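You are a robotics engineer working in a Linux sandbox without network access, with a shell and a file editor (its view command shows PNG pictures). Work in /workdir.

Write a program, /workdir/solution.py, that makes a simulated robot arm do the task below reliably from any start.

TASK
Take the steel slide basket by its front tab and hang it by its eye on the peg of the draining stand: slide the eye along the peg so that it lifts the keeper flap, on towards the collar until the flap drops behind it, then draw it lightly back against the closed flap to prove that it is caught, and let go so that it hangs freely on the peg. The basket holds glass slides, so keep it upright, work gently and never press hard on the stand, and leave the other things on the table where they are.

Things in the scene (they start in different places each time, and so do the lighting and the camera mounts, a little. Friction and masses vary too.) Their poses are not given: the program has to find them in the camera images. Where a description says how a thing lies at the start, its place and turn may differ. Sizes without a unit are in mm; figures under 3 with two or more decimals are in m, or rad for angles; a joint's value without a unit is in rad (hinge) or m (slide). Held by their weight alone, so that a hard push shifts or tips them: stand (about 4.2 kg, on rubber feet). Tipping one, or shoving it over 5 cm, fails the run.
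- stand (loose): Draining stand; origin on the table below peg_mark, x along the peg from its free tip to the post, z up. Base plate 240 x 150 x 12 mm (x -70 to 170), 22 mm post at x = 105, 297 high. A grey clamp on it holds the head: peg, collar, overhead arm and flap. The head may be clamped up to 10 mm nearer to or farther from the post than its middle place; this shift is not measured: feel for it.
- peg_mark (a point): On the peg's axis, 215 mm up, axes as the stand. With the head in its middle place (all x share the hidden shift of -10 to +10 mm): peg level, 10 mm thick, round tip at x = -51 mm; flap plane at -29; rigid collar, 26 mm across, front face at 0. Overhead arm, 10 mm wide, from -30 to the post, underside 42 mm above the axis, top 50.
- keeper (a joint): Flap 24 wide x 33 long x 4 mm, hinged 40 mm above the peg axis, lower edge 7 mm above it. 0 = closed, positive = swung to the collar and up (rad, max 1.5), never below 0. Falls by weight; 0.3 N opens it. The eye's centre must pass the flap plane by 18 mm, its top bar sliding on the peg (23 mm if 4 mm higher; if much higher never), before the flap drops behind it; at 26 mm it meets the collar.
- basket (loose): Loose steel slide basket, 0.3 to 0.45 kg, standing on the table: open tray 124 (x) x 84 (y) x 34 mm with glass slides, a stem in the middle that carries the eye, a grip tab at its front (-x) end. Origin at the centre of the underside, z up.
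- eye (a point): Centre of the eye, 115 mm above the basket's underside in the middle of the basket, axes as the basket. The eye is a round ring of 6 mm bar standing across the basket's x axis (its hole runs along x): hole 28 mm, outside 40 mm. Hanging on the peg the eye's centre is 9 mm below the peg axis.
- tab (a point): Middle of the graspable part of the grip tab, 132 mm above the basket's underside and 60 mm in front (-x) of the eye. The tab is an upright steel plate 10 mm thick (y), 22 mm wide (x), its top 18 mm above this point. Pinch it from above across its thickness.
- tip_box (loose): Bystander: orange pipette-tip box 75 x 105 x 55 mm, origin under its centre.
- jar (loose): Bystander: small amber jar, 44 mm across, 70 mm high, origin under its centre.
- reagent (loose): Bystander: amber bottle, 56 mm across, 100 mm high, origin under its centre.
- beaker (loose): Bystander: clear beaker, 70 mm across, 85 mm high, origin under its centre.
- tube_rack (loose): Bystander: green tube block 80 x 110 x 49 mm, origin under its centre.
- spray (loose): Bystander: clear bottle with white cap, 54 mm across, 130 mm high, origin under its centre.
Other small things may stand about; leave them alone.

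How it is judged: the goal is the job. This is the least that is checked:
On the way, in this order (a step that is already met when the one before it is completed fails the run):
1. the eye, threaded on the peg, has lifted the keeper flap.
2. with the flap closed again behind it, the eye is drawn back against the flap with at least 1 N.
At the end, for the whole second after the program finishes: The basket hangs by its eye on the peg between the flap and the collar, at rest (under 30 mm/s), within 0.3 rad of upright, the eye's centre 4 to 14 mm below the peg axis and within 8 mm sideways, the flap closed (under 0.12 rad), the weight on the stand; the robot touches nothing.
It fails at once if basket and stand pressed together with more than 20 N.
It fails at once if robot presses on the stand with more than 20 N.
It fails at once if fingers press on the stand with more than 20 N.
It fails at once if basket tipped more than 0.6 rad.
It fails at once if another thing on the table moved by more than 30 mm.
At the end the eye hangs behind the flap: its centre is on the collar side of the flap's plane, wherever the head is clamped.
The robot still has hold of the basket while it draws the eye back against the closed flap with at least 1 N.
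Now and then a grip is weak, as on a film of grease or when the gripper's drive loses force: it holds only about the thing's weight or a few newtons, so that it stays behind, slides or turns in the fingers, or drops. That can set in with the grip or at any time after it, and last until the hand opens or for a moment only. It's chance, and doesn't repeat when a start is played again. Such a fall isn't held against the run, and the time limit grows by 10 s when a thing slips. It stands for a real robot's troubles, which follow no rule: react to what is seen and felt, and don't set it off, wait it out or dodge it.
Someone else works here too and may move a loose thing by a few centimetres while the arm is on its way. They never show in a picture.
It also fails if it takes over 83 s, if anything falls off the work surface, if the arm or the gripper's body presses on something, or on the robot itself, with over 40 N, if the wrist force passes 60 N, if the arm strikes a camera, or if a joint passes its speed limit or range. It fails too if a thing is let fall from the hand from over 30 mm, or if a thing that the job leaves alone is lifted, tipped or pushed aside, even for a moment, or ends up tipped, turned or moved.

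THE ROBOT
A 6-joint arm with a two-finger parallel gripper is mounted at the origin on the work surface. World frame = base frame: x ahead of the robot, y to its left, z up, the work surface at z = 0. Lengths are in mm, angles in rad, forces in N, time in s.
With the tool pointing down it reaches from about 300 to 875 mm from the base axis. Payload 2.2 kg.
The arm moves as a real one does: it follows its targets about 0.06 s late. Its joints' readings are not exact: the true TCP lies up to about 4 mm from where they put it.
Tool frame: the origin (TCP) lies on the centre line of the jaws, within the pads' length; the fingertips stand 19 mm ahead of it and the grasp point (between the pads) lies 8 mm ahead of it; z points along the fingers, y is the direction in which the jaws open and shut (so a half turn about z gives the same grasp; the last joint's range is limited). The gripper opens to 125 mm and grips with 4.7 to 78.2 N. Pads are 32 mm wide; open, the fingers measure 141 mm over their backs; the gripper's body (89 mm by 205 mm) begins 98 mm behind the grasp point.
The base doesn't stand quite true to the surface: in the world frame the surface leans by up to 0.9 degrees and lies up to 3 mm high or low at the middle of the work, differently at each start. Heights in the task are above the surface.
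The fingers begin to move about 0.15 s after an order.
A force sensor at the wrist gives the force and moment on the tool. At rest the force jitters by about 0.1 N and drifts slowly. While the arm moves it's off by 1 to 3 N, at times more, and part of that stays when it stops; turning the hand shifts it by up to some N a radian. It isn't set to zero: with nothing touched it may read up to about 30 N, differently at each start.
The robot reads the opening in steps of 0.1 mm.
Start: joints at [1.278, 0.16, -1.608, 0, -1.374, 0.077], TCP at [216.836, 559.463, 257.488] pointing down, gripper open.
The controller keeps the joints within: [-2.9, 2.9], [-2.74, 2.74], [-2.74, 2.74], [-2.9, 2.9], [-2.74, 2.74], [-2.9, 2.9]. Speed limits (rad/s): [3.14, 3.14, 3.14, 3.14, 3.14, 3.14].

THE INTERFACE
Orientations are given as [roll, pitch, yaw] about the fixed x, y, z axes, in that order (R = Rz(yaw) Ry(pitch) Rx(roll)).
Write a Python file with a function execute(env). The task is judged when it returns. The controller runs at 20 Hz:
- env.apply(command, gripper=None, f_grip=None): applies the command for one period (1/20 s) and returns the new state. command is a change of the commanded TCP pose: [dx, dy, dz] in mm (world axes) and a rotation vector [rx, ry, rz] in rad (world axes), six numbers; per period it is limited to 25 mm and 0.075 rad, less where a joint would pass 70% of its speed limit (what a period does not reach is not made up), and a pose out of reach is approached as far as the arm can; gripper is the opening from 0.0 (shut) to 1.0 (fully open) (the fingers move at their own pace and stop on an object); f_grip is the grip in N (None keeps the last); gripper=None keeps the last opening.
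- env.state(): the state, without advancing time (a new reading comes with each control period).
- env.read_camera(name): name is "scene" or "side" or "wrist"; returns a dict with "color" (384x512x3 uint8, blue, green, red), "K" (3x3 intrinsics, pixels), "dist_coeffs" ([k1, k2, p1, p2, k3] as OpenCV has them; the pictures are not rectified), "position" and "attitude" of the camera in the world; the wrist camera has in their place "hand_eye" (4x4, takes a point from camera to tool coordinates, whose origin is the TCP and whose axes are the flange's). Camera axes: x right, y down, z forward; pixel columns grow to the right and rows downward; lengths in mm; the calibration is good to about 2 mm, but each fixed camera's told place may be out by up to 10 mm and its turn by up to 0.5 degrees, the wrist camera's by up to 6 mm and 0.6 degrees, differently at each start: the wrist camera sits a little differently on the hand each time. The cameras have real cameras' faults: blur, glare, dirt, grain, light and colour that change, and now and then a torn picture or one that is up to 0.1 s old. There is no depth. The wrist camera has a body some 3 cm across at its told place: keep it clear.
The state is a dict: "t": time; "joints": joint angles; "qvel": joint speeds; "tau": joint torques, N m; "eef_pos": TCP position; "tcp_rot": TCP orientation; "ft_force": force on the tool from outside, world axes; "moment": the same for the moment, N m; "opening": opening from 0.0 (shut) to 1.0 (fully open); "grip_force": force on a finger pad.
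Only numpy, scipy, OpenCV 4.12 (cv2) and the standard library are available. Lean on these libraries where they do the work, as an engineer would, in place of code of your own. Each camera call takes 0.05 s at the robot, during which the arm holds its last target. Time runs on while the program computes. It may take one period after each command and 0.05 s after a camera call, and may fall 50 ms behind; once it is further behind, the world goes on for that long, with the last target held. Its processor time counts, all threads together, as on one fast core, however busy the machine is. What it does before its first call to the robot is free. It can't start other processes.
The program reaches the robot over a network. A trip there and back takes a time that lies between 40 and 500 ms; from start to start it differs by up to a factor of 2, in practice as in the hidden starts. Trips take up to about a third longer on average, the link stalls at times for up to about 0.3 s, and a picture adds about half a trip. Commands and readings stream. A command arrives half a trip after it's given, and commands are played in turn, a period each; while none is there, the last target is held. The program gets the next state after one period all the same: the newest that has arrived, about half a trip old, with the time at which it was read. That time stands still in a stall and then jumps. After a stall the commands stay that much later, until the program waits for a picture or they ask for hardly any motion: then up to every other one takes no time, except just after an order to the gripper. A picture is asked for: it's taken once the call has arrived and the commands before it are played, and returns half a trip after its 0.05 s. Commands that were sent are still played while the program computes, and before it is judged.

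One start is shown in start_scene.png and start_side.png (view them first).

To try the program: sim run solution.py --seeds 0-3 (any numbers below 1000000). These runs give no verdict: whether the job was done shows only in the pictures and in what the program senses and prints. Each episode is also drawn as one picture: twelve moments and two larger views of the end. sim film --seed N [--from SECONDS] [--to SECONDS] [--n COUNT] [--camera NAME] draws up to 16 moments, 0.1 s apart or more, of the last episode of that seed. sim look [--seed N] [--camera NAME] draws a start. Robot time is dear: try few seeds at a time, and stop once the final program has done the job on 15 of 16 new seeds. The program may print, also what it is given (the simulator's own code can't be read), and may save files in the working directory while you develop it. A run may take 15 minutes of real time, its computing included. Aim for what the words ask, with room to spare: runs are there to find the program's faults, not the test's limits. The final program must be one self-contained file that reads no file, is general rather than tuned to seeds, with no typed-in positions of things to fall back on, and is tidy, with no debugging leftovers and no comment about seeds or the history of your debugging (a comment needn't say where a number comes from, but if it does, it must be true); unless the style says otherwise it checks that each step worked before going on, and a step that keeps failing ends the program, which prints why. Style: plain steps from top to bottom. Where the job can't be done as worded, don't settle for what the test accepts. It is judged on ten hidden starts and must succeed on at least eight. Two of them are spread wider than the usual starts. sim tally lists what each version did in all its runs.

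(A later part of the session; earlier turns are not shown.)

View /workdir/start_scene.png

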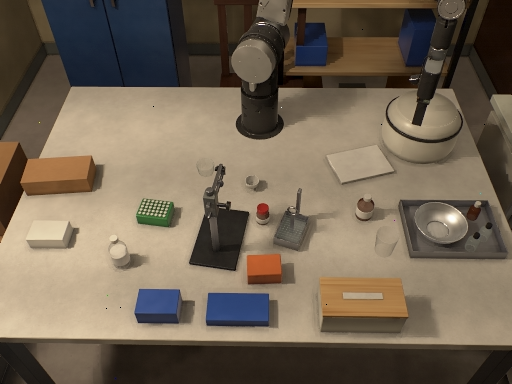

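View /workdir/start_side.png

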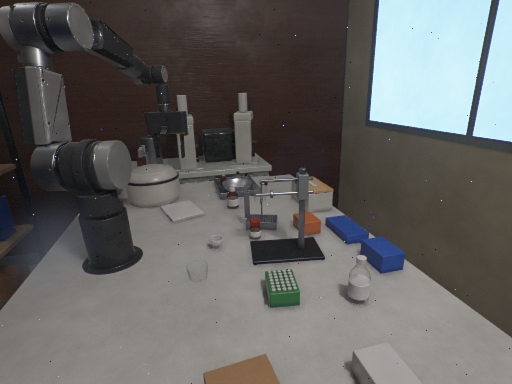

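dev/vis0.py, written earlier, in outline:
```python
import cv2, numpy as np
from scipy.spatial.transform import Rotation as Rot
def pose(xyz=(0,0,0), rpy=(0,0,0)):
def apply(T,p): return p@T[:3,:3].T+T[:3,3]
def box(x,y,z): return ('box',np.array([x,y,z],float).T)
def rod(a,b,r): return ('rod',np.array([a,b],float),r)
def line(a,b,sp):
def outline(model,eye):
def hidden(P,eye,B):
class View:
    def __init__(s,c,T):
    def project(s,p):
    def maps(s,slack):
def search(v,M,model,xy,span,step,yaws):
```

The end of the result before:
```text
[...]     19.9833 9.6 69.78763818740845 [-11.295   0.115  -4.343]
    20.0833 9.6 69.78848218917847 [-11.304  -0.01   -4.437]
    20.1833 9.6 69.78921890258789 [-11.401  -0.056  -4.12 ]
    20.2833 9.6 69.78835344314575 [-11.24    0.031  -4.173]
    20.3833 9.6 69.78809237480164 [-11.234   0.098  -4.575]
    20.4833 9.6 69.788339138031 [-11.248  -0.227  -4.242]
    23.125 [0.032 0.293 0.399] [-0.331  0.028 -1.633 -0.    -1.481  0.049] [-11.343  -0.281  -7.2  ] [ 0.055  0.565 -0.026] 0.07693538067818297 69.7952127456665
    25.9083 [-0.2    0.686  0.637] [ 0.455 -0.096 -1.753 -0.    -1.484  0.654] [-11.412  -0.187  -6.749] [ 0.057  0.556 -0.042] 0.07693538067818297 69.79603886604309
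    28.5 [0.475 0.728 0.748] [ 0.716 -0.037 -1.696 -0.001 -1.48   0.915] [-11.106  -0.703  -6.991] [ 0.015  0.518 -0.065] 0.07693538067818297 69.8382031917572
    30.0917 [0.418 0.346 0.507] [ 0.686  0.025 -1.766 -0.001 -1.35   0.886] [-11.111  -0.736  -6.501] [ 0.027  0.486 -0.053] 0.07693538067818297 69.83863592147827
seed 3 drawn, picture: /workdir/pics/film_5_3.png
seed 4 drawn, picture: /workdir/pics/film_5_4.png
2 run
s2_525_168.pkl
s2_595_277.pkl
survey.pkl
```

```bash
cd /workdir; cat > dev/c.py <<'E'
import sys,pickle,time; sys.path.insert(0,'dev')
from vis0 import *
for n,f in enumerate(['s2_525_168','s2_595_277']):
    D,S,B=pickle.load(open(f'data/{f}.pkl','rb'))
    I=[d[1]['color'] for d in D if d[0]=='wrist']
    I=[np.clip(i*(150/np.median(i)),0,255).astype(np.uint8) for i in I]
    cv2.imwrite(f'm{n}.png',np.vstack([np.hstack(I[k:k+4]) for k in range(0,12,4)]))
    print([d[1]['hand_eye'].round(3) for d in D if d[0]=='wrist'][0])
E
python3 dev/c.py
```

View /workdir/m0.png

View /workdir/m1.png

```text
[[ 0.00000e+00 -9.71000e-01 -2.40000e-01  7.62890e+01]
 [ 1.00000e+00  0.00000e+00  1.00000e-03  1.75660e+01]
 [-0.00000e+00 -2.40000e-01  9.71000e-01 -1.86033e+02]
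 [ 0.00000e+00  0.00000e+00  0.00000e+00  1.00000e+00]]
[[ 0.00000e+00 -9.71000e-01 -2.40000e-01  7.62900e+01]
 [ 1.00000e+00  0.00000e+00  1.00000e-03  1.75630e+01]
 [-0.00000e+00 -2.40000e-01  9.71000e-01 -1.86034e+02]
 [ 0.00000e+00  0.00000e+00  0.00000e+00  1.00000e+00]]
```

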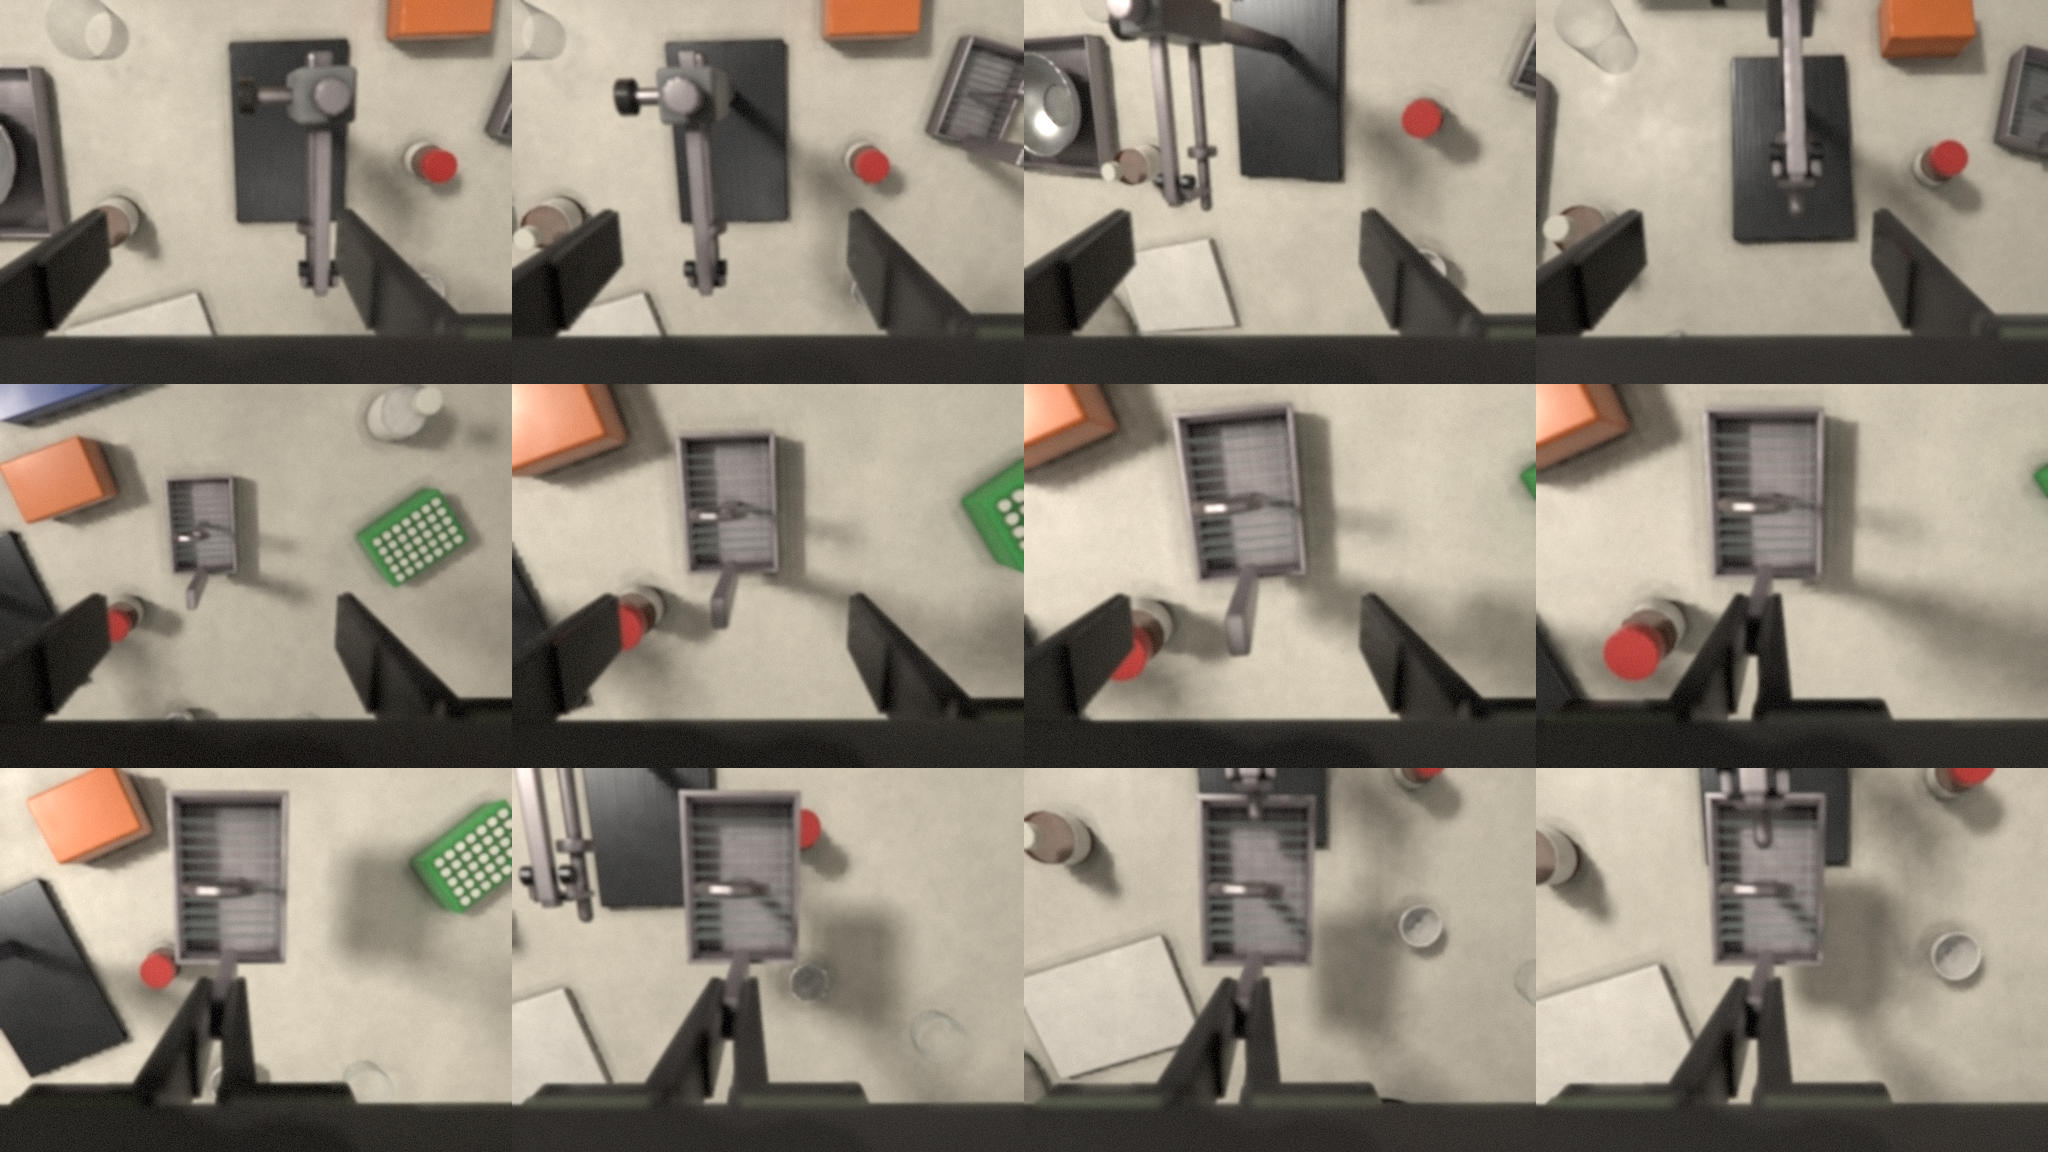

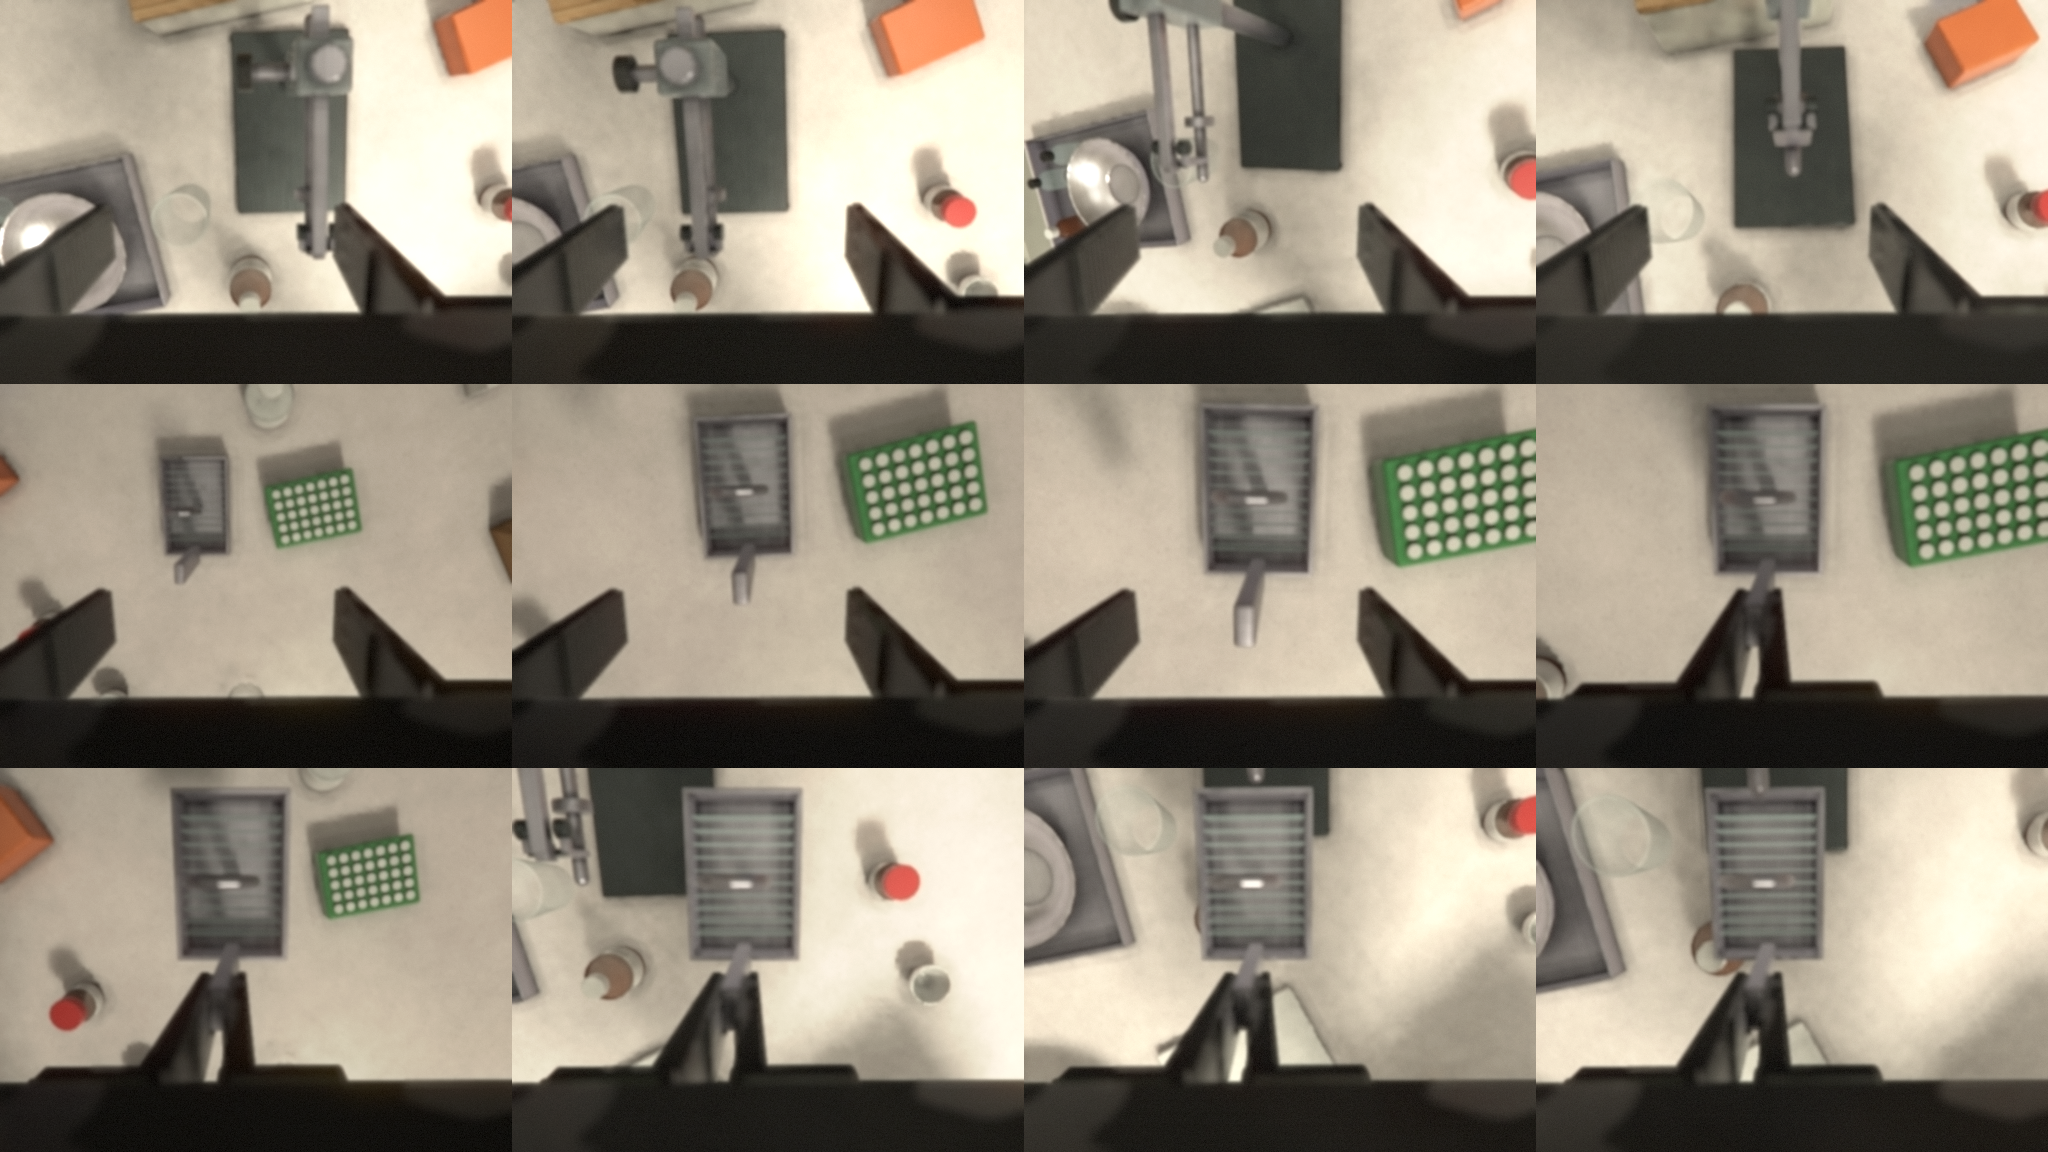

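```bash
cd /workdir; cat > dev/vis1.py <<'E'
from vis0 import *
from scipy.optimize import least_squares
from scipy.ndimage import map_coordinates
def nudge(p):
    T=np.eye(4); T[:3,:3]=cv2.Rodrigues(np.array(p[3:6],float))[0]; T[:3,3]=p[:3]; return T
def find_edges(v,px,n,R,pol=0):
    g=cv2.GaussianBlur(v.color.astype(np.float32).mean(2),(0,0),.8)
    s=np.arange(-R-1,R+1.01,.5); t=n[:,::-1]*[1,-1]
    prof=0
    for a in(-1.5,0,1.5):
        q=(px[:,None]+a*t[:,None]+s[:,None]*n[:,None]).astype(np.float32)
        prof=prof+cv2.remap(g,q[...,0],q[...,1],cv2.INTER_LINEAR,borderMode=cv2.BORDER_REPLICATE)/3
    d=np.gradient(prof,axis=1)*2; d=d*pol if pol else abs(d)
    peak=(d[:,1:-1]>=d[:,:-2])&(d[:,1:-1]>d[:,2:])
    k=(peak*d[:,1:-1]*np.exp(-.5*(s[1:-1]/R)**2)).argmax(1)+1; i=np.arange(len(k))
    a,b,c=d[i,k-1],d[i,k],d[i,k+1]
    off=s[k]+.25*(a-c)/np.minimum(a-2*b+c,-1e-6)
    st=b/(prof[i,k]+5); 
    return px+off[:,None]*n, peak[i,k-1]*np.clip(st/.04,0,1)
def fingers():
    P,T,N=[],[],[]
    for s in(-1,1):
        for a,b,n,sp in (((12,62.5*s,19),(-13,62.5*s,19),(0,-s,1),2),((-16,62.5*s,15),(-16,62.5*s,-35),(-1,-s,0),3),((16,70.5*s,15),(16,70.5*s,-35),(1,s,0),3)):
            a,b=np.array(a,float),np.array(b,float); p=line(a,b,sp); P+=[p];T+=[np.tile((b-a)/np.linalg.norm(b-a),(len(p),1))];N+=[np.tile(n,(len(p),1))]
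    return map(np.concatenate,(P,T,N))
def normals(v,X,P,T,N):
    px=v.project(apply(X,P)); d=v.project(apply(X,P+T))-px; n=d[:,::-1]*[1,-1]/np.linalg.norm(d,axis=1)[:,None]
    n*=np.sign(((v.project(apply(X,P+N))-px)*n).sum(1))[:,None]
    return px,n
def soft(r,c): return np.sign(r)*c*np.sqrt(np.log1p((r/c)**2))
def calib(cs,verbose=False):
    H=cs[0]['hand_eye']; P,T,N=fingers(); p=np.zeros(6); sig=np.r_[[4]*3,[.005]*3]
    vs=[View(c,H) for c in cs]
    for R in(16,8,4,3):
        obs=[]
        for v in vs:
            v.T=H@nudge(p); px,n=normals(v,np.eye(4),P,T,N); e,w=find_edges(v,px,n,R,1); obs.append((e,n,w))
        def raw(p):
            v.T=H@nudge(p); px=v.project(P)
            return np.array([((px-e)*n).sum(1)*w for e,n,w in obs])
        p=least_squares(lambda p:np.r_[soft(raw(p).ravel(),R/4)*.6/np.sqrt(len(vs)),p/sig],p,x_scale=sig).x
    if verbose: print('calib',(H[:3,:3]@p[:3]).round(2),np.degrees(p[3:]).round(2),np.median(raw(p),0).round(1))
    return H@nudge(p)
E
cat > dev/d.py <<'E'
import sys,pickle,time; sys.path.insert(0,'dev')
from vis1 import *
np.set_printoptions(suppress=True,linewidth=200)
ims=[]
for f in ['survey','s2_525_168','s2_595_277']:
    D=pickle.load(open(f'data/{f}.pkl','rb'))
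    if f!='survey':D=D[0]
    cs=[d[1] for d in D if d[0]=='wrist'][:7]
    for c in cs[:3]: calib([c],True)
    H=calib(cs,True)
    v=View(cs[2],H); v.color=np.median([c['color'] for c in cs],0).astype(np.uint8); im=cv2.resize((255*(v.color/255)**.6).astype(np.uint8),None,fx=3,fy=3,interpolation=cv2.INTER_CUBIC)
    for p in v.project(list(fingers())[0]): cv2.circle(im,tuple(int(a) for a in (p+.5)*3),1,(0,0,255),-1)
    ims.append(im[570:1080])
cv2.imwrite('m.png',np.vstack(ims))
E
python3 dev/d.py | cut -c1-420
```

View /workdir/m.png

```text
calib [ 3.48 -1.77  2.98] [0.11 0.21 0.36] [ 0.2  0.1  0.3  0.3  0.1  0.3  0.2  0.2  0.3  0.2  0.2  0.5  0.5  0.4  0.2  0.2  0.6  0.2  0.2  0.2 -0.   0.1 -0.1  0.  -0.2 -0.2 -0.1 -0.3 -0.2  2.9  2.2  2.1  2.4  2.2  1.9  1.4  1.3  1.3  0.9
  0.8  0.5  0.4  0.3  0.  -0.3 -0.5 -0.6 -1.  -0.3 -0.3 -0.3 -0.1 -0.1 -0.1 -0.3 -0.3 -0.3 -0.2 -0.1 -0.1 -0.  -0.  -0.   0.1  0.   0.   0.1  0.2  0.1  0.4  0.2  0.3  0.3  0.2  0.6  1.1  0.8  0.7
  0.4  0.1 -0.3 -0.3 -0.6 -1.2 -1.2 -1.6 -1.8 -2.1 -2.2 -2.7 -3.1  0. ]
calib [ 3.46 -1.86  2.05] [0.18 0.17 0.33] [ 0.3  0.1  0.2  0.3  0.2  0.3 -0.1  0.1  0.3  0.2  0.2  0.3 -0.1 -0.2 -0.2 -0.3 -0.3 -0.3 -0.1 -0.1 -0.2 -0.3 -0.1 -0.4 -0.3 -0.7 -0.4 -0.4 -0.2  1.   1.   0.6  0.5  0.3  0.4  0.3  0.2 -0.2 -0.2
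 -0.4 -0.7 -1.  -0.9 -1.1 -1.2 -1.5 -0.  -0.1 -0.2 -0.4 -0.4 -0.4 -0.2 -0.2 -0.2 -0.5 -0.5 -0.4 -0.3 -0.4 -0.2 -0.1 -0.  -0.2 -0.1 -0.   0.   0.2  0.2  0.3  0.3  0.2  0.2  0.3  0.3  1.2  0.9  0.8
  0.6  0.1  0.1 -0.1 -0.3 -0.6 -0.7 -0.9 -1.4 -1.6 -1.8 -2.1 -2.7 -3. ]
calib [ 3.35 -1.84  2.24] [0.19 0.17 0.33] [ 0.3  0.   0.3  0.3  0.1  0.2  0.4  0.   0.3  0.3  0.   0.3 -0.1 -0.3 -0.3 -0.3 -0.2 -0.2 -0.1 -0.1 -0.3  0.1 -0.1 -0.2 -0.   0.  -2.6 -1.2 -0.6  1.5  1.3  1.   0.7  0.7  0.5  0.3  0.4  0.1 -0.1
 -0.4 -0.5 -0.6 -0.9 -1.3 -1.  -1.4 -0.1 -0.1 -0.1 -0.4 -0.4 -0.4 -0.2 -0.1 -0.4 -0.5 -0.4 -0.4 -0.5 -0.3 -0.1 -0.   0.1  0.   0.   0.1  0.   0.3  0.2  0.1  0.3  0.4  0.2  0.4  0.4  1.3  1.1  0.9
  0.5  0.4  0.   0.2 -0.2 -0.4 -0.6 -1.  -1.3 -1.6 -1.7 -2.3 -2.7 -2.7]
calib [ 3.44 -1.8   2.24] [0.17 0.16 0.31] [ 0.4  0.1  0.2  0.3  0.1  0.2  0.2  0.1  0.3  0.4  0.1  0.2 -0.1 -0.2 -0.3 -0.3 -0.4 -0.3 -0.1 -0.2 -0.2 -0.1 -0.3 -0.2 -0.4 -0.4 -0.2 -0.6 -0.4  1.1  1.   1.1  0.7  0.6  0.6  0.4  0.4  0.1 -0.1
 -0.3 -0.6 -0.8 -0.9 -0.9 -1.1 -1.4 -0.1 -0.1 -0.2 -0.3 -0.5 -0.4 -0.2 -0.2 -0.3 -0.5 -0.4 -0.4 -0.2 -0.3 -0.2 -0.  -0.  -0.1 -0.1 -0.1 -0.   0.1  0.1  0.2  0.2  0.2  0.3  0.4  0.4  1.3  0.8  0.7
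  0.5  0.2  0.1 -0.  -0.3 -0.6 -0.8 -1.2 -1.6 -2.  -2.1 -2.2 -2.7 -3.1]
calib [ 0.12 -0.12  3.02] [0.13 0.08 0.17] [-0.1  0.3  0.4  0.   0.2  0.2  0.1  0.2 -0.4  0.1  0.4  0.3 -0.1 -0.1 -0.2 -0.2 -0.3 -0.4  0.   0.1  0.1 -0.  -0.   0.1 -0.2  0.1  0.1 -0.4  0.   1.1  1.1  0.8  0.7  0.4  0.5  0.6  1.   3.5 -0.2
 -0.3 -0.4 -0.6 -1.5  0.  -1.2 -1.3  0.   0.2  0.1 -0.4 -0.3 -0.1  0.  -0.  -0.2 -0.4 -0.3 -0.2  0.   0.   0.7  0.2  0.2  0.3 -0.1 -0.2 -0.4 -0.2 -0.  -0.2 -0.1 -0.2  0.1  0.2  0.2  1.1  0.9  0.9
  0.7  0.2 -0.3 -0.2 -0.4 -0.5 -0.8 -1.  -1.2 -1.7 -2.1 -2.3 -2.8 -3. ]
calib [ 0.08 -0.3   2.95] [0.12 0.14 0.21] [-0.1  0.   0.2 -0.   0.1  0.2  0.1  0.2  0.3  0.2  0.2  0.2 -0.2 -0.2 -0.1 -0.4 -0.1 -0.1 -0.1 -0.3  0.1 -0.1  0.1 -0.  -0.1 -0.3 -0.3 -0.   0.1  1.3  1.4  1.2  1.3  1.7  2.9 -1.  -0.3 -0.2 -0.3
 -0.1  0.   0.2 -0.5  0.3 -1.8 -2.2 -0.  -0.3 -0.1 -0.3 -0.1 -0.  -0.  -0.  -0.3 -0.3 -0.2 -0.1 -0.4 -0.5 -0.3 -0.1 -0.1  0.1  0.2 -0.7 -0.3 -0.1  0.2  0.4  0.9  0.3 -0.   0.4  0.   1.2  0.6  0.8
  0.3  0.  -0.  -0.1 -0.4 -0.6 -1.  -1.2 -1.3 -1.6 -2.1 -2.4 -2.8 -2.9]
calib [ 0.05 -0.26  2.79] [0.14 0.11 0.17] [ 0.1 -0.1  0.   0.2  0.   0.1  0.2  0.4  0.2  0.2  0.2  0.1 -0.1 -0.3 -0.2 -0.2 -0.4 -0.6 -0.1 -0.3 -0.3 -0.5 -0.3 -0.2 -0.1 -0.  -0.3 -0.  -0.1  1.   1.   1.   0.7  0.4  0.3  0.2 -0.3 -0.4 -0.6
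 -0.5 -0.8 -1.3 -1.3 -1.6 -1.6 -2.   0.   0.1  0.1 -0.3 -0.3 -0.1 -0.   0.  -0.2 -0.4 -0.3 -0.1 -0.2 -0.1 -0.1 -0.2 -0.1 -0.2 -0.2 -0.1 -0.1 -0.  -0.2 -0.1 -0.1  0.3  0.1  0.3  0.3  1.3  1.2  0.9
  0.5  0.1  0.  -0.2 -0.5 -0.7 -1.  -1.4 -1.4 -1.3 -1.9 -2.2 -2.8 -2.9]
calib [ 0.04 -0.24  3.13] [0.13 0.11 0.19] [-0.   0.1  0.5  0.1  0.3  0.3  0.1  0.1  0.3  0.1  0.3  0.2 -0.2 -0.3 -0.2 -0.2 -0.   0.  -0.1 -0.2 -0.  -0.2  0.   0.3  0.1 -0.2 -0.1 -0.1 -0.1  1.3  1.2  1.   0.8  0.9  0.5  0.5  0.4  0.1 -0.1
 -0.1  0.1 -0.3 -0.6 -0.9 -0.9 -1.4  0.  -0.   0.  -0.3 -0.4 -0.3 -0.1 -0.  -0.2 -0.3 -0.3 -0.2 -0.2 -0.   0.2 -0.  -0.1  0.  -0.   0.  -0.1 -0.  -0.1 -0.   0.1  0.1  0.1  0.3  0.2  1.3  1.2  0.9
  0.8  0.2 -0.1 -0.1 -0.2 -0.4 -0.7 -1.  -1.1 -1.5 -1.9 -2.2 -2.6 -2.8]
calib [-0.7  -0.38 -2.67] [ 0.1  -0.    0.05] [ 0.2  0.   0.8  1.4  0.2 -0.1 -0.3 -0.1 -0.1 -0.3 -0.2 -0.1 -0.4 -0.1 -0.4 -0.5  0.1 -0.  -0.1 -0.2 -0.3  0.4  0.   0.3  0.1 -0.1  0.1  0.2 -0.5  1.5  1.5  1.1  1.   0.8  0.8  0.3  0.2  0.2 -0.5
 -0.5 -0.5 -0.9 -1.8 -1.3 -1.  -0.6 -1.3 -1.4 -1.5 -1.5  0.   0.   0.   0.1  0.2  0.5  0.7 -0.9 -0.2 -0.2 -0.1 -0.1 -0.1 -0.1 -0.2 -0.2 -0.1 -0.1 -0.  -0.1 -0.1 -0.1  0.2  0.   0.3  1.4  1.1  0.8
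  0.6  0.4  0.3  0.1 -0.3 -0.5 -0.6 -0.9 -1.  -1.3 -1.6 -1.9 -2.2 -2.7]
calib [-0.87 -0.3  -3.87] [0.1  0.06 0.21] [-0.  -0.   0.   0.   0.1  0.3  0.2  0.1  0.1 -0.  -0.   0.  -0.4 -0.6 -0.4 -0.3 -0.4 -0.3 -0.9  0.4 -0.  -0.4 -0.4  1.4  2.9  1.5  1.4  0.   0.3  1.6  1.6  1.5  1.2  1.3  1.   0.6  0.6  0.6  0.4
 -0.2 -0.3 -0.5 -0.7 -1.  -1.1 -1.2 -0.3 -0.2 -0.3 -0.3 -0.3 -0.2 -0.2 -0.2 -0.3 -0.3 -0.3 -0.2 -0.1 -0.   0.1  0.3  0.1  0.1  0.1 -0.1 -0.   0.3  0.2  0.1  0.1 -0.   0.   0.1  0.1  1.5  1.1  0.9
  0.7  0.3  0.4  0.1 -0.2 -0.4 -0.6 -0.6 -0.8 -1.1 -1.4 -1.7 -2.  -2.4]
calib [-0.67 -0.38 -3.77] [0.08 0.1  0.25] [-0.3 -0.1  0.3  0.4  0.5  0.4  0.9  2.2  1.5  0.1 -0.3 -0.2 -0.5 -0.3 -0.2 -0.2 -0.4 -0.2 -0.5 -0.8 -0.4 -0.5 -0.4 -0.2 -0.5 -0.3 -0.2  0.3 -0.1  0.9  0.6  0.5  0.5  0.4  0.2  0.1 -0.2 -0.3 -0.5
 -0.6 -1.  -1.2 -1.5 -1.6 -1.2 -1.3 -0.5 -0.3 -0.4 -0.5 -0.4 -0.3 -0.2 -0.3 -0.4 -0.4 -0.4 -0.3  0.1  0.   0.  -0.1  0.   0.3  0.1 -0.1  0.1 -0.3 -0.1 -0.1  0.1 -0.  -0.1  0.2  0.2  1.4  1.   0.7
  0.5  0.1  0.1 -0.  -0.3 -0.6 -0.6 -0.8 -1.1 -1.3 -1.5 -1.8 -2.1 -2.6]
calib [-0.72 -0.36 -3.61] [0.09 0.07 0.22] [ 0.3  0.   0.3  0.3  0.   0.1  0.  -0.1  0.1 -0.1 -0.1 -0.1 -0.5 -0.4 -0.3 -0.2 -0.3 -0.2 -0.4  0.1 -0.1 -0.1 -0.  -0.1  0.  -0.2  0.   0.2  0.   1.5  1.3  1.2  0.7  0.9  0.9  0.4  0.3  0.3 -0.3
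 -0.3 -0.4 -0.8 -1.  -0.8 -1.  -1.3 -0.6 -0.4 -0.5 -0.4 -0.4 -0.4 -0.4 -0.5 -0.3 -0.4 -0.4 -0.4 -0.2  0.  -0.1 -0.  -0.   0.1 -0.  -0.2 -0.1  0.1 -0.1  0.2 -0.   0.   0.1  0.   0.2  1.4  1.   0.6
  0.5  0.3  0.2  0.1 -0.2 -0.6 -0.7 -0.8 -1.  -1.4 -1.5 -1.8 -2.1 -2.6]
```

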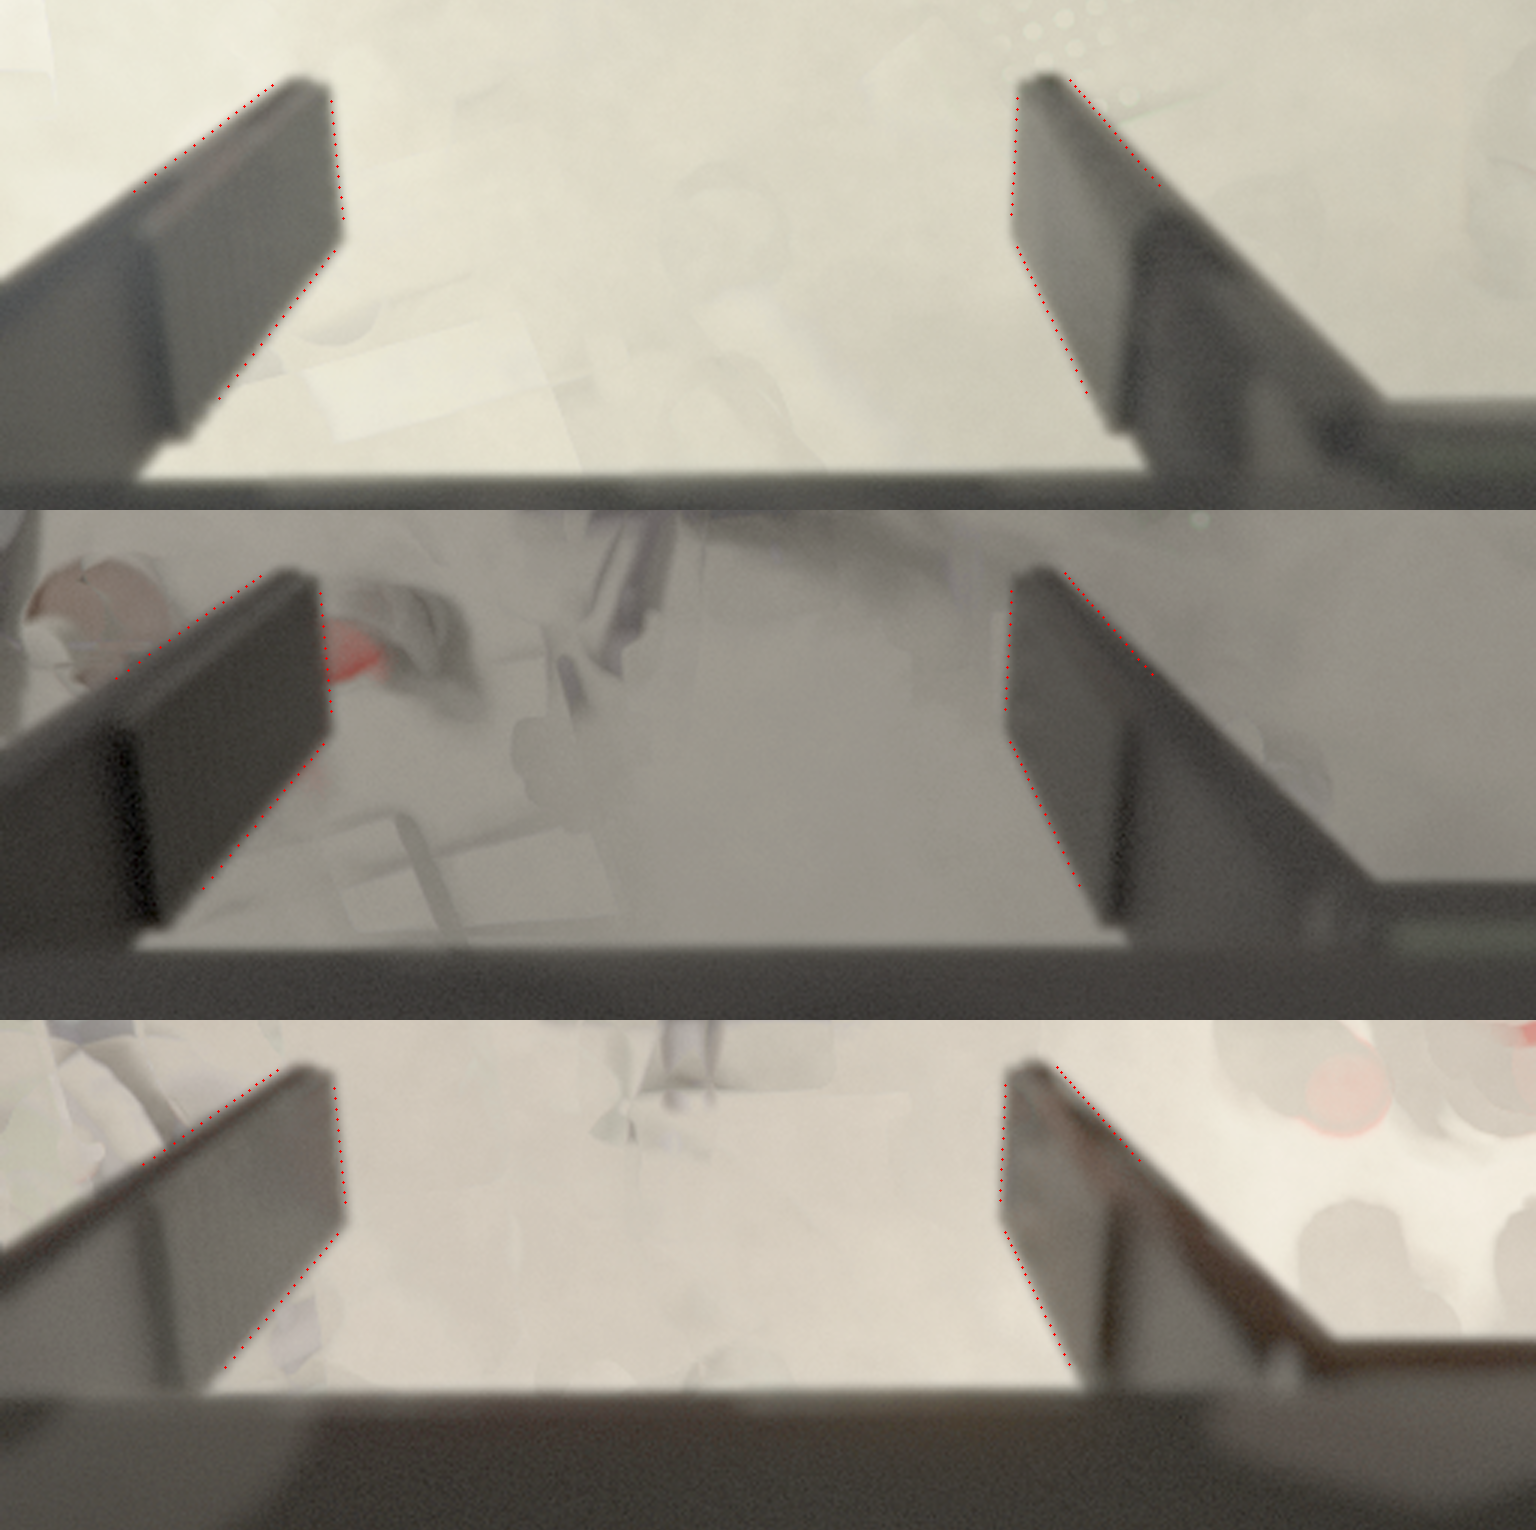

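```bash
cd /workdir; sed -i 's/((16,70.5\*s,15),(16,70.5\*s,-35)/((16,69.4*s,15),(16,72.6*s,-35)/' dev/vis1.py; cat >> dev/vis1.py <<'E'
def fit(vs,mk,X0,sig,radii=(8,5,3,3),shift=0.):
    sig=np.array(sig,float); p=np.zeros(8)
    for R in radii:
        X=X0@nudge(p); obs=[]; model,mov=mk(shift+p[6])
        for v in vs:
            P,T,N,I=outline(model,apply(inv(X),v.T[:3,3])); px,n=normals(v,X,P,T,N)
            k=(px[:,0]>4)&(px[:,0]<507)&(px[:,1]>4)&(px[:,1]<305)
            for B in v.boxes: k&=~hidden(apply(inv(v.tool)@X,P),apply(inv(v.tool),v.T[:3,3]),B)
            e,w=find_edges(v,px[k],n[k],R); m=np.outer(I[k]>=mov,[1,0,0])
            obs.append((v,P[k]-m*p[6],m,e,n[k],w,I[k]))
        def raw(p):
            X=X0@nudge(p)
            return np.concatenate([(((v.project(apply(X,P+m*p[6]))-e)*n).sum(1)+p[7]*(I==0))*w for v,P,m,e,n,w,I in obs])
        p=least_squares(lambda p:np.r_[soft(raw(p),R/4)*.6,p/sig],p,x_scale=sig).x
    r=raw(p);w=np.concatenate([o[5] for o in obs])
    return X0@nudge(p),shift+p[6],p[7],np.mean((abs(r)<w*1.2)&(w>.3)),obs
def show(X): return np.r_[X[:3,3].round(1),np.degrees(Rot.from_matrix(X[:3,:3]).as_euler('xyz')).round(2)]
def mkview(d,H):
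    tool=pose(d[2]['eef_pos'],d[2]['tcp_rot']); v=View(d[1],tool@H); v.tool=tool; h=d[2]['opening']*62.5
    v.boxes=[box((-19,19),sorted((s*(h-3),s*(h+16))),(-100,22))[1] for s in(-1,1)]
    return v
E
cat > dev/e.py <<'E'
import sys,pickle,time; sys.path.insert(0,'dev')
from vis1 import *
np.set_printoptions(suppress=True,linewidth=200)
def mk(s): return [(box((-70,170),(-75,75),(2,12)),8),(box((88,122),(-17,17),(190,280)),2000),(box((-30+s,88),(-5,5),(257,265)),6),(rod((-46+s,0,215),(88,0,215),5),6)],2
ims=[]
for f in ['s2_525_168','s2_595_277']:
    D,S,B=pickle.load(open(f'data/{f}.pkl','rb')); W=[d for d in D if d[0]=='wrist']
    H=calib([d[1] for d in W[:7]],True)
    vs=[mkview(d,H) for d in W]
    r=search(vs[0],vs[0].maps(3),STAND,S[:2,3],45,3,np.arctan2(S[1,0],S[0,0])+np.arange(-.15,.16,.03));print(r);S=pose((*r[1:3],0),(0,0,r[3]))
    sig=[20,20,6,.01,.01,.1,1e-3,1]
    for k in ([0],[0,1],[2,3],[0,1,2,3]):
        X,s,sw,q,obs=fit([vs[i] for i in k],mk,S,sig); print(k,show(X@pose((-30,0,215))),round(sw,2),q)
    row=[]
    for i in (2,9):
        v=vs[i]; x,z=np.meshgrid(np.arange(-70,160,.25),np.arange(310,170,-.25))
        q=v.project(apply(X,np.stack([x,0*x,z],-1))).astype(np.float32)
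        im=cv2.remap(v.color,q[...,0],q[...,1],cv2.INTER_CUBIC); im=np.clip(im*(150/np.median(v.color)),0,255).astype(np.uint8)
        for a in range(-60,160,20): cv2.line(im,((a+70)*4,0),((a+70)*4,559),(0,0,255) if a==0 else (255,100,0),1)
        for a in (215,261): cv2.line(im,(0,(310-a)*4),(999,(310-a)*4),(0,255,0),1)
        row.append(im)
    ims.append(np.hstack(row))
    row=[]
    for i,zz in ((1,255),(3,255)):
        v=vs[i]; x,y=np.meshgrid(np.arange(-70,160,.25),np.arange(80,-30,-.25))
        q=v.project(apply(X,np.stack([x,y,0*x+zz],-1))).astype(np.float32)
        im=cv2.remap(v.color,q[...,0],q[...,1],cv2.INTER_CUBIC); im=np.clip(im*(150/np.median(v.color)),0,255).astype(np.uint8)
        for a in range(-60,160,20): cv2.line(im,((a+70)*4,0),((a+70)*4,559),(0,0,255) if a==0 else (255,100,0),1)
        for a in (0,20,-20): cv2.line(im,(0,(80-a)*4),(999,(80-a)*4),(0,255,0),1)
        row.append(im)
    ims.append(np.hstack(row))
cv2.imwrite('m.png',np.vstack(ims))
E
python3 dev/e.py | cut -c1-420
```

View /workdir/m.png

```text
calib [ 0.55 -0.14  3.32] [0.01 0.09 0.21] [-0.1  0.1  0.5  0.1  0.2  0.1  0.1  0.2  0.3  0.1  0.3  0.3 -0.3  0.3  0.1  0.1  0.3  0.1  0.1  0.1  0.2  0.   0.2  0.2  0.6  0.1  0.3  0.2  0.2  0.1  0.1  0.2  0.2  0.3  0.3  0.3  0.5  0.5  0.4
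  0.7  0.6  0.3  0.6  0.7  0.7  0.2  0.   0.  -0.  -0.4 -0.3 -0.2 -0.1 -0.  -0.2 -0.3 -0.3 -0.2 -0.2 -0.   0.2  0.2  0.1  0.1  0.   0.1  0.2  0.   0.   0.   0.2  0.3  0.4  0.5  0.4 -0.1 -0.1 -0.1
 -0.3 -0.3 -0.4 -0.3 -0.1 -0.1 -0.1  0.2  0.   0.   0.   0.1  0.3  0.2]
(np.float32(0.70529294), np.float64(516.0), np.float64(165.0), np.float64(0.029999999999999888))
[0] [485.6  164.5  212.8    0.37  -0.06   1.45] 0.05 0.7194244604316546
[0, 1] [485.5  166.1  217.6   -0.08  -0.14   1.48] -0.46 0.697986577181208
[2, 3] [481.4  164.6  217.3   -0.19  -0.73   1.62] 0.26 0.7911392405063291
[0, 1, 2, 3] [485.2  165.5  217.1   -0.28   0.06   1.65] 0.5 0.7004909983633388
calib [-0.13 -0.26 -3.36] [-0.04  0.05  0.23] [ 0.2  0.   0.1  0.2  0.   0.1 -0.3 -0.   0.2 -0.2 -0.1 -0.  -0.1 -0.1 -0.  -0.1  0.  -0.3 -0.   0.3  0.1  0.5  0.3  0.4  0.5  0.6  0.3  0.5  0.4  0.4  0.2  0.3  0.1  0.3  0.3  0.4  0.2  0.4  0.2
  0.4  0.3  0.4  0.5  0.5  0.7  0.4 -0.6 -0.6 -0.6 -0.5 -0.4 -0.4 -0.4 -0.6 -0.4 -0.5 -0.4 -0.4  0.   0.   0.2  0.1  0.2  0.2  0.2  0.1  0.1  0.2  0.2  0.3  0.3  0.2  0.4  0.3  0.6 -0.3 -0.2 -0.3
 -0.3 -0.3 -0.1 -0.2 -0.1 -0.1  0.   0.   0.1  0.3  0.4  0.3  0.1  0.4]
(np.float32(0.65158254), np.float64(601.0), np.float64(274.0), np.float64(-0.17000000000000007))
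[0] [568.3  280.9  210.9   -0.22   0.22 -10.  ] 0.58 0.8410596026490066
[0, 1] [571.   281.5  219.    -0.56   0.78  -9.77] -0.69 0.7935483870967742
[2, 3] [569.2  280.8  220.    -0.36   0.5  -10.07] -1.02 0.7687296416938111
[0, 1, 2, 3] [570.5  281.5  218.6   -0.59   0.68  -9.89] -0.69 0.7613636363636364
```

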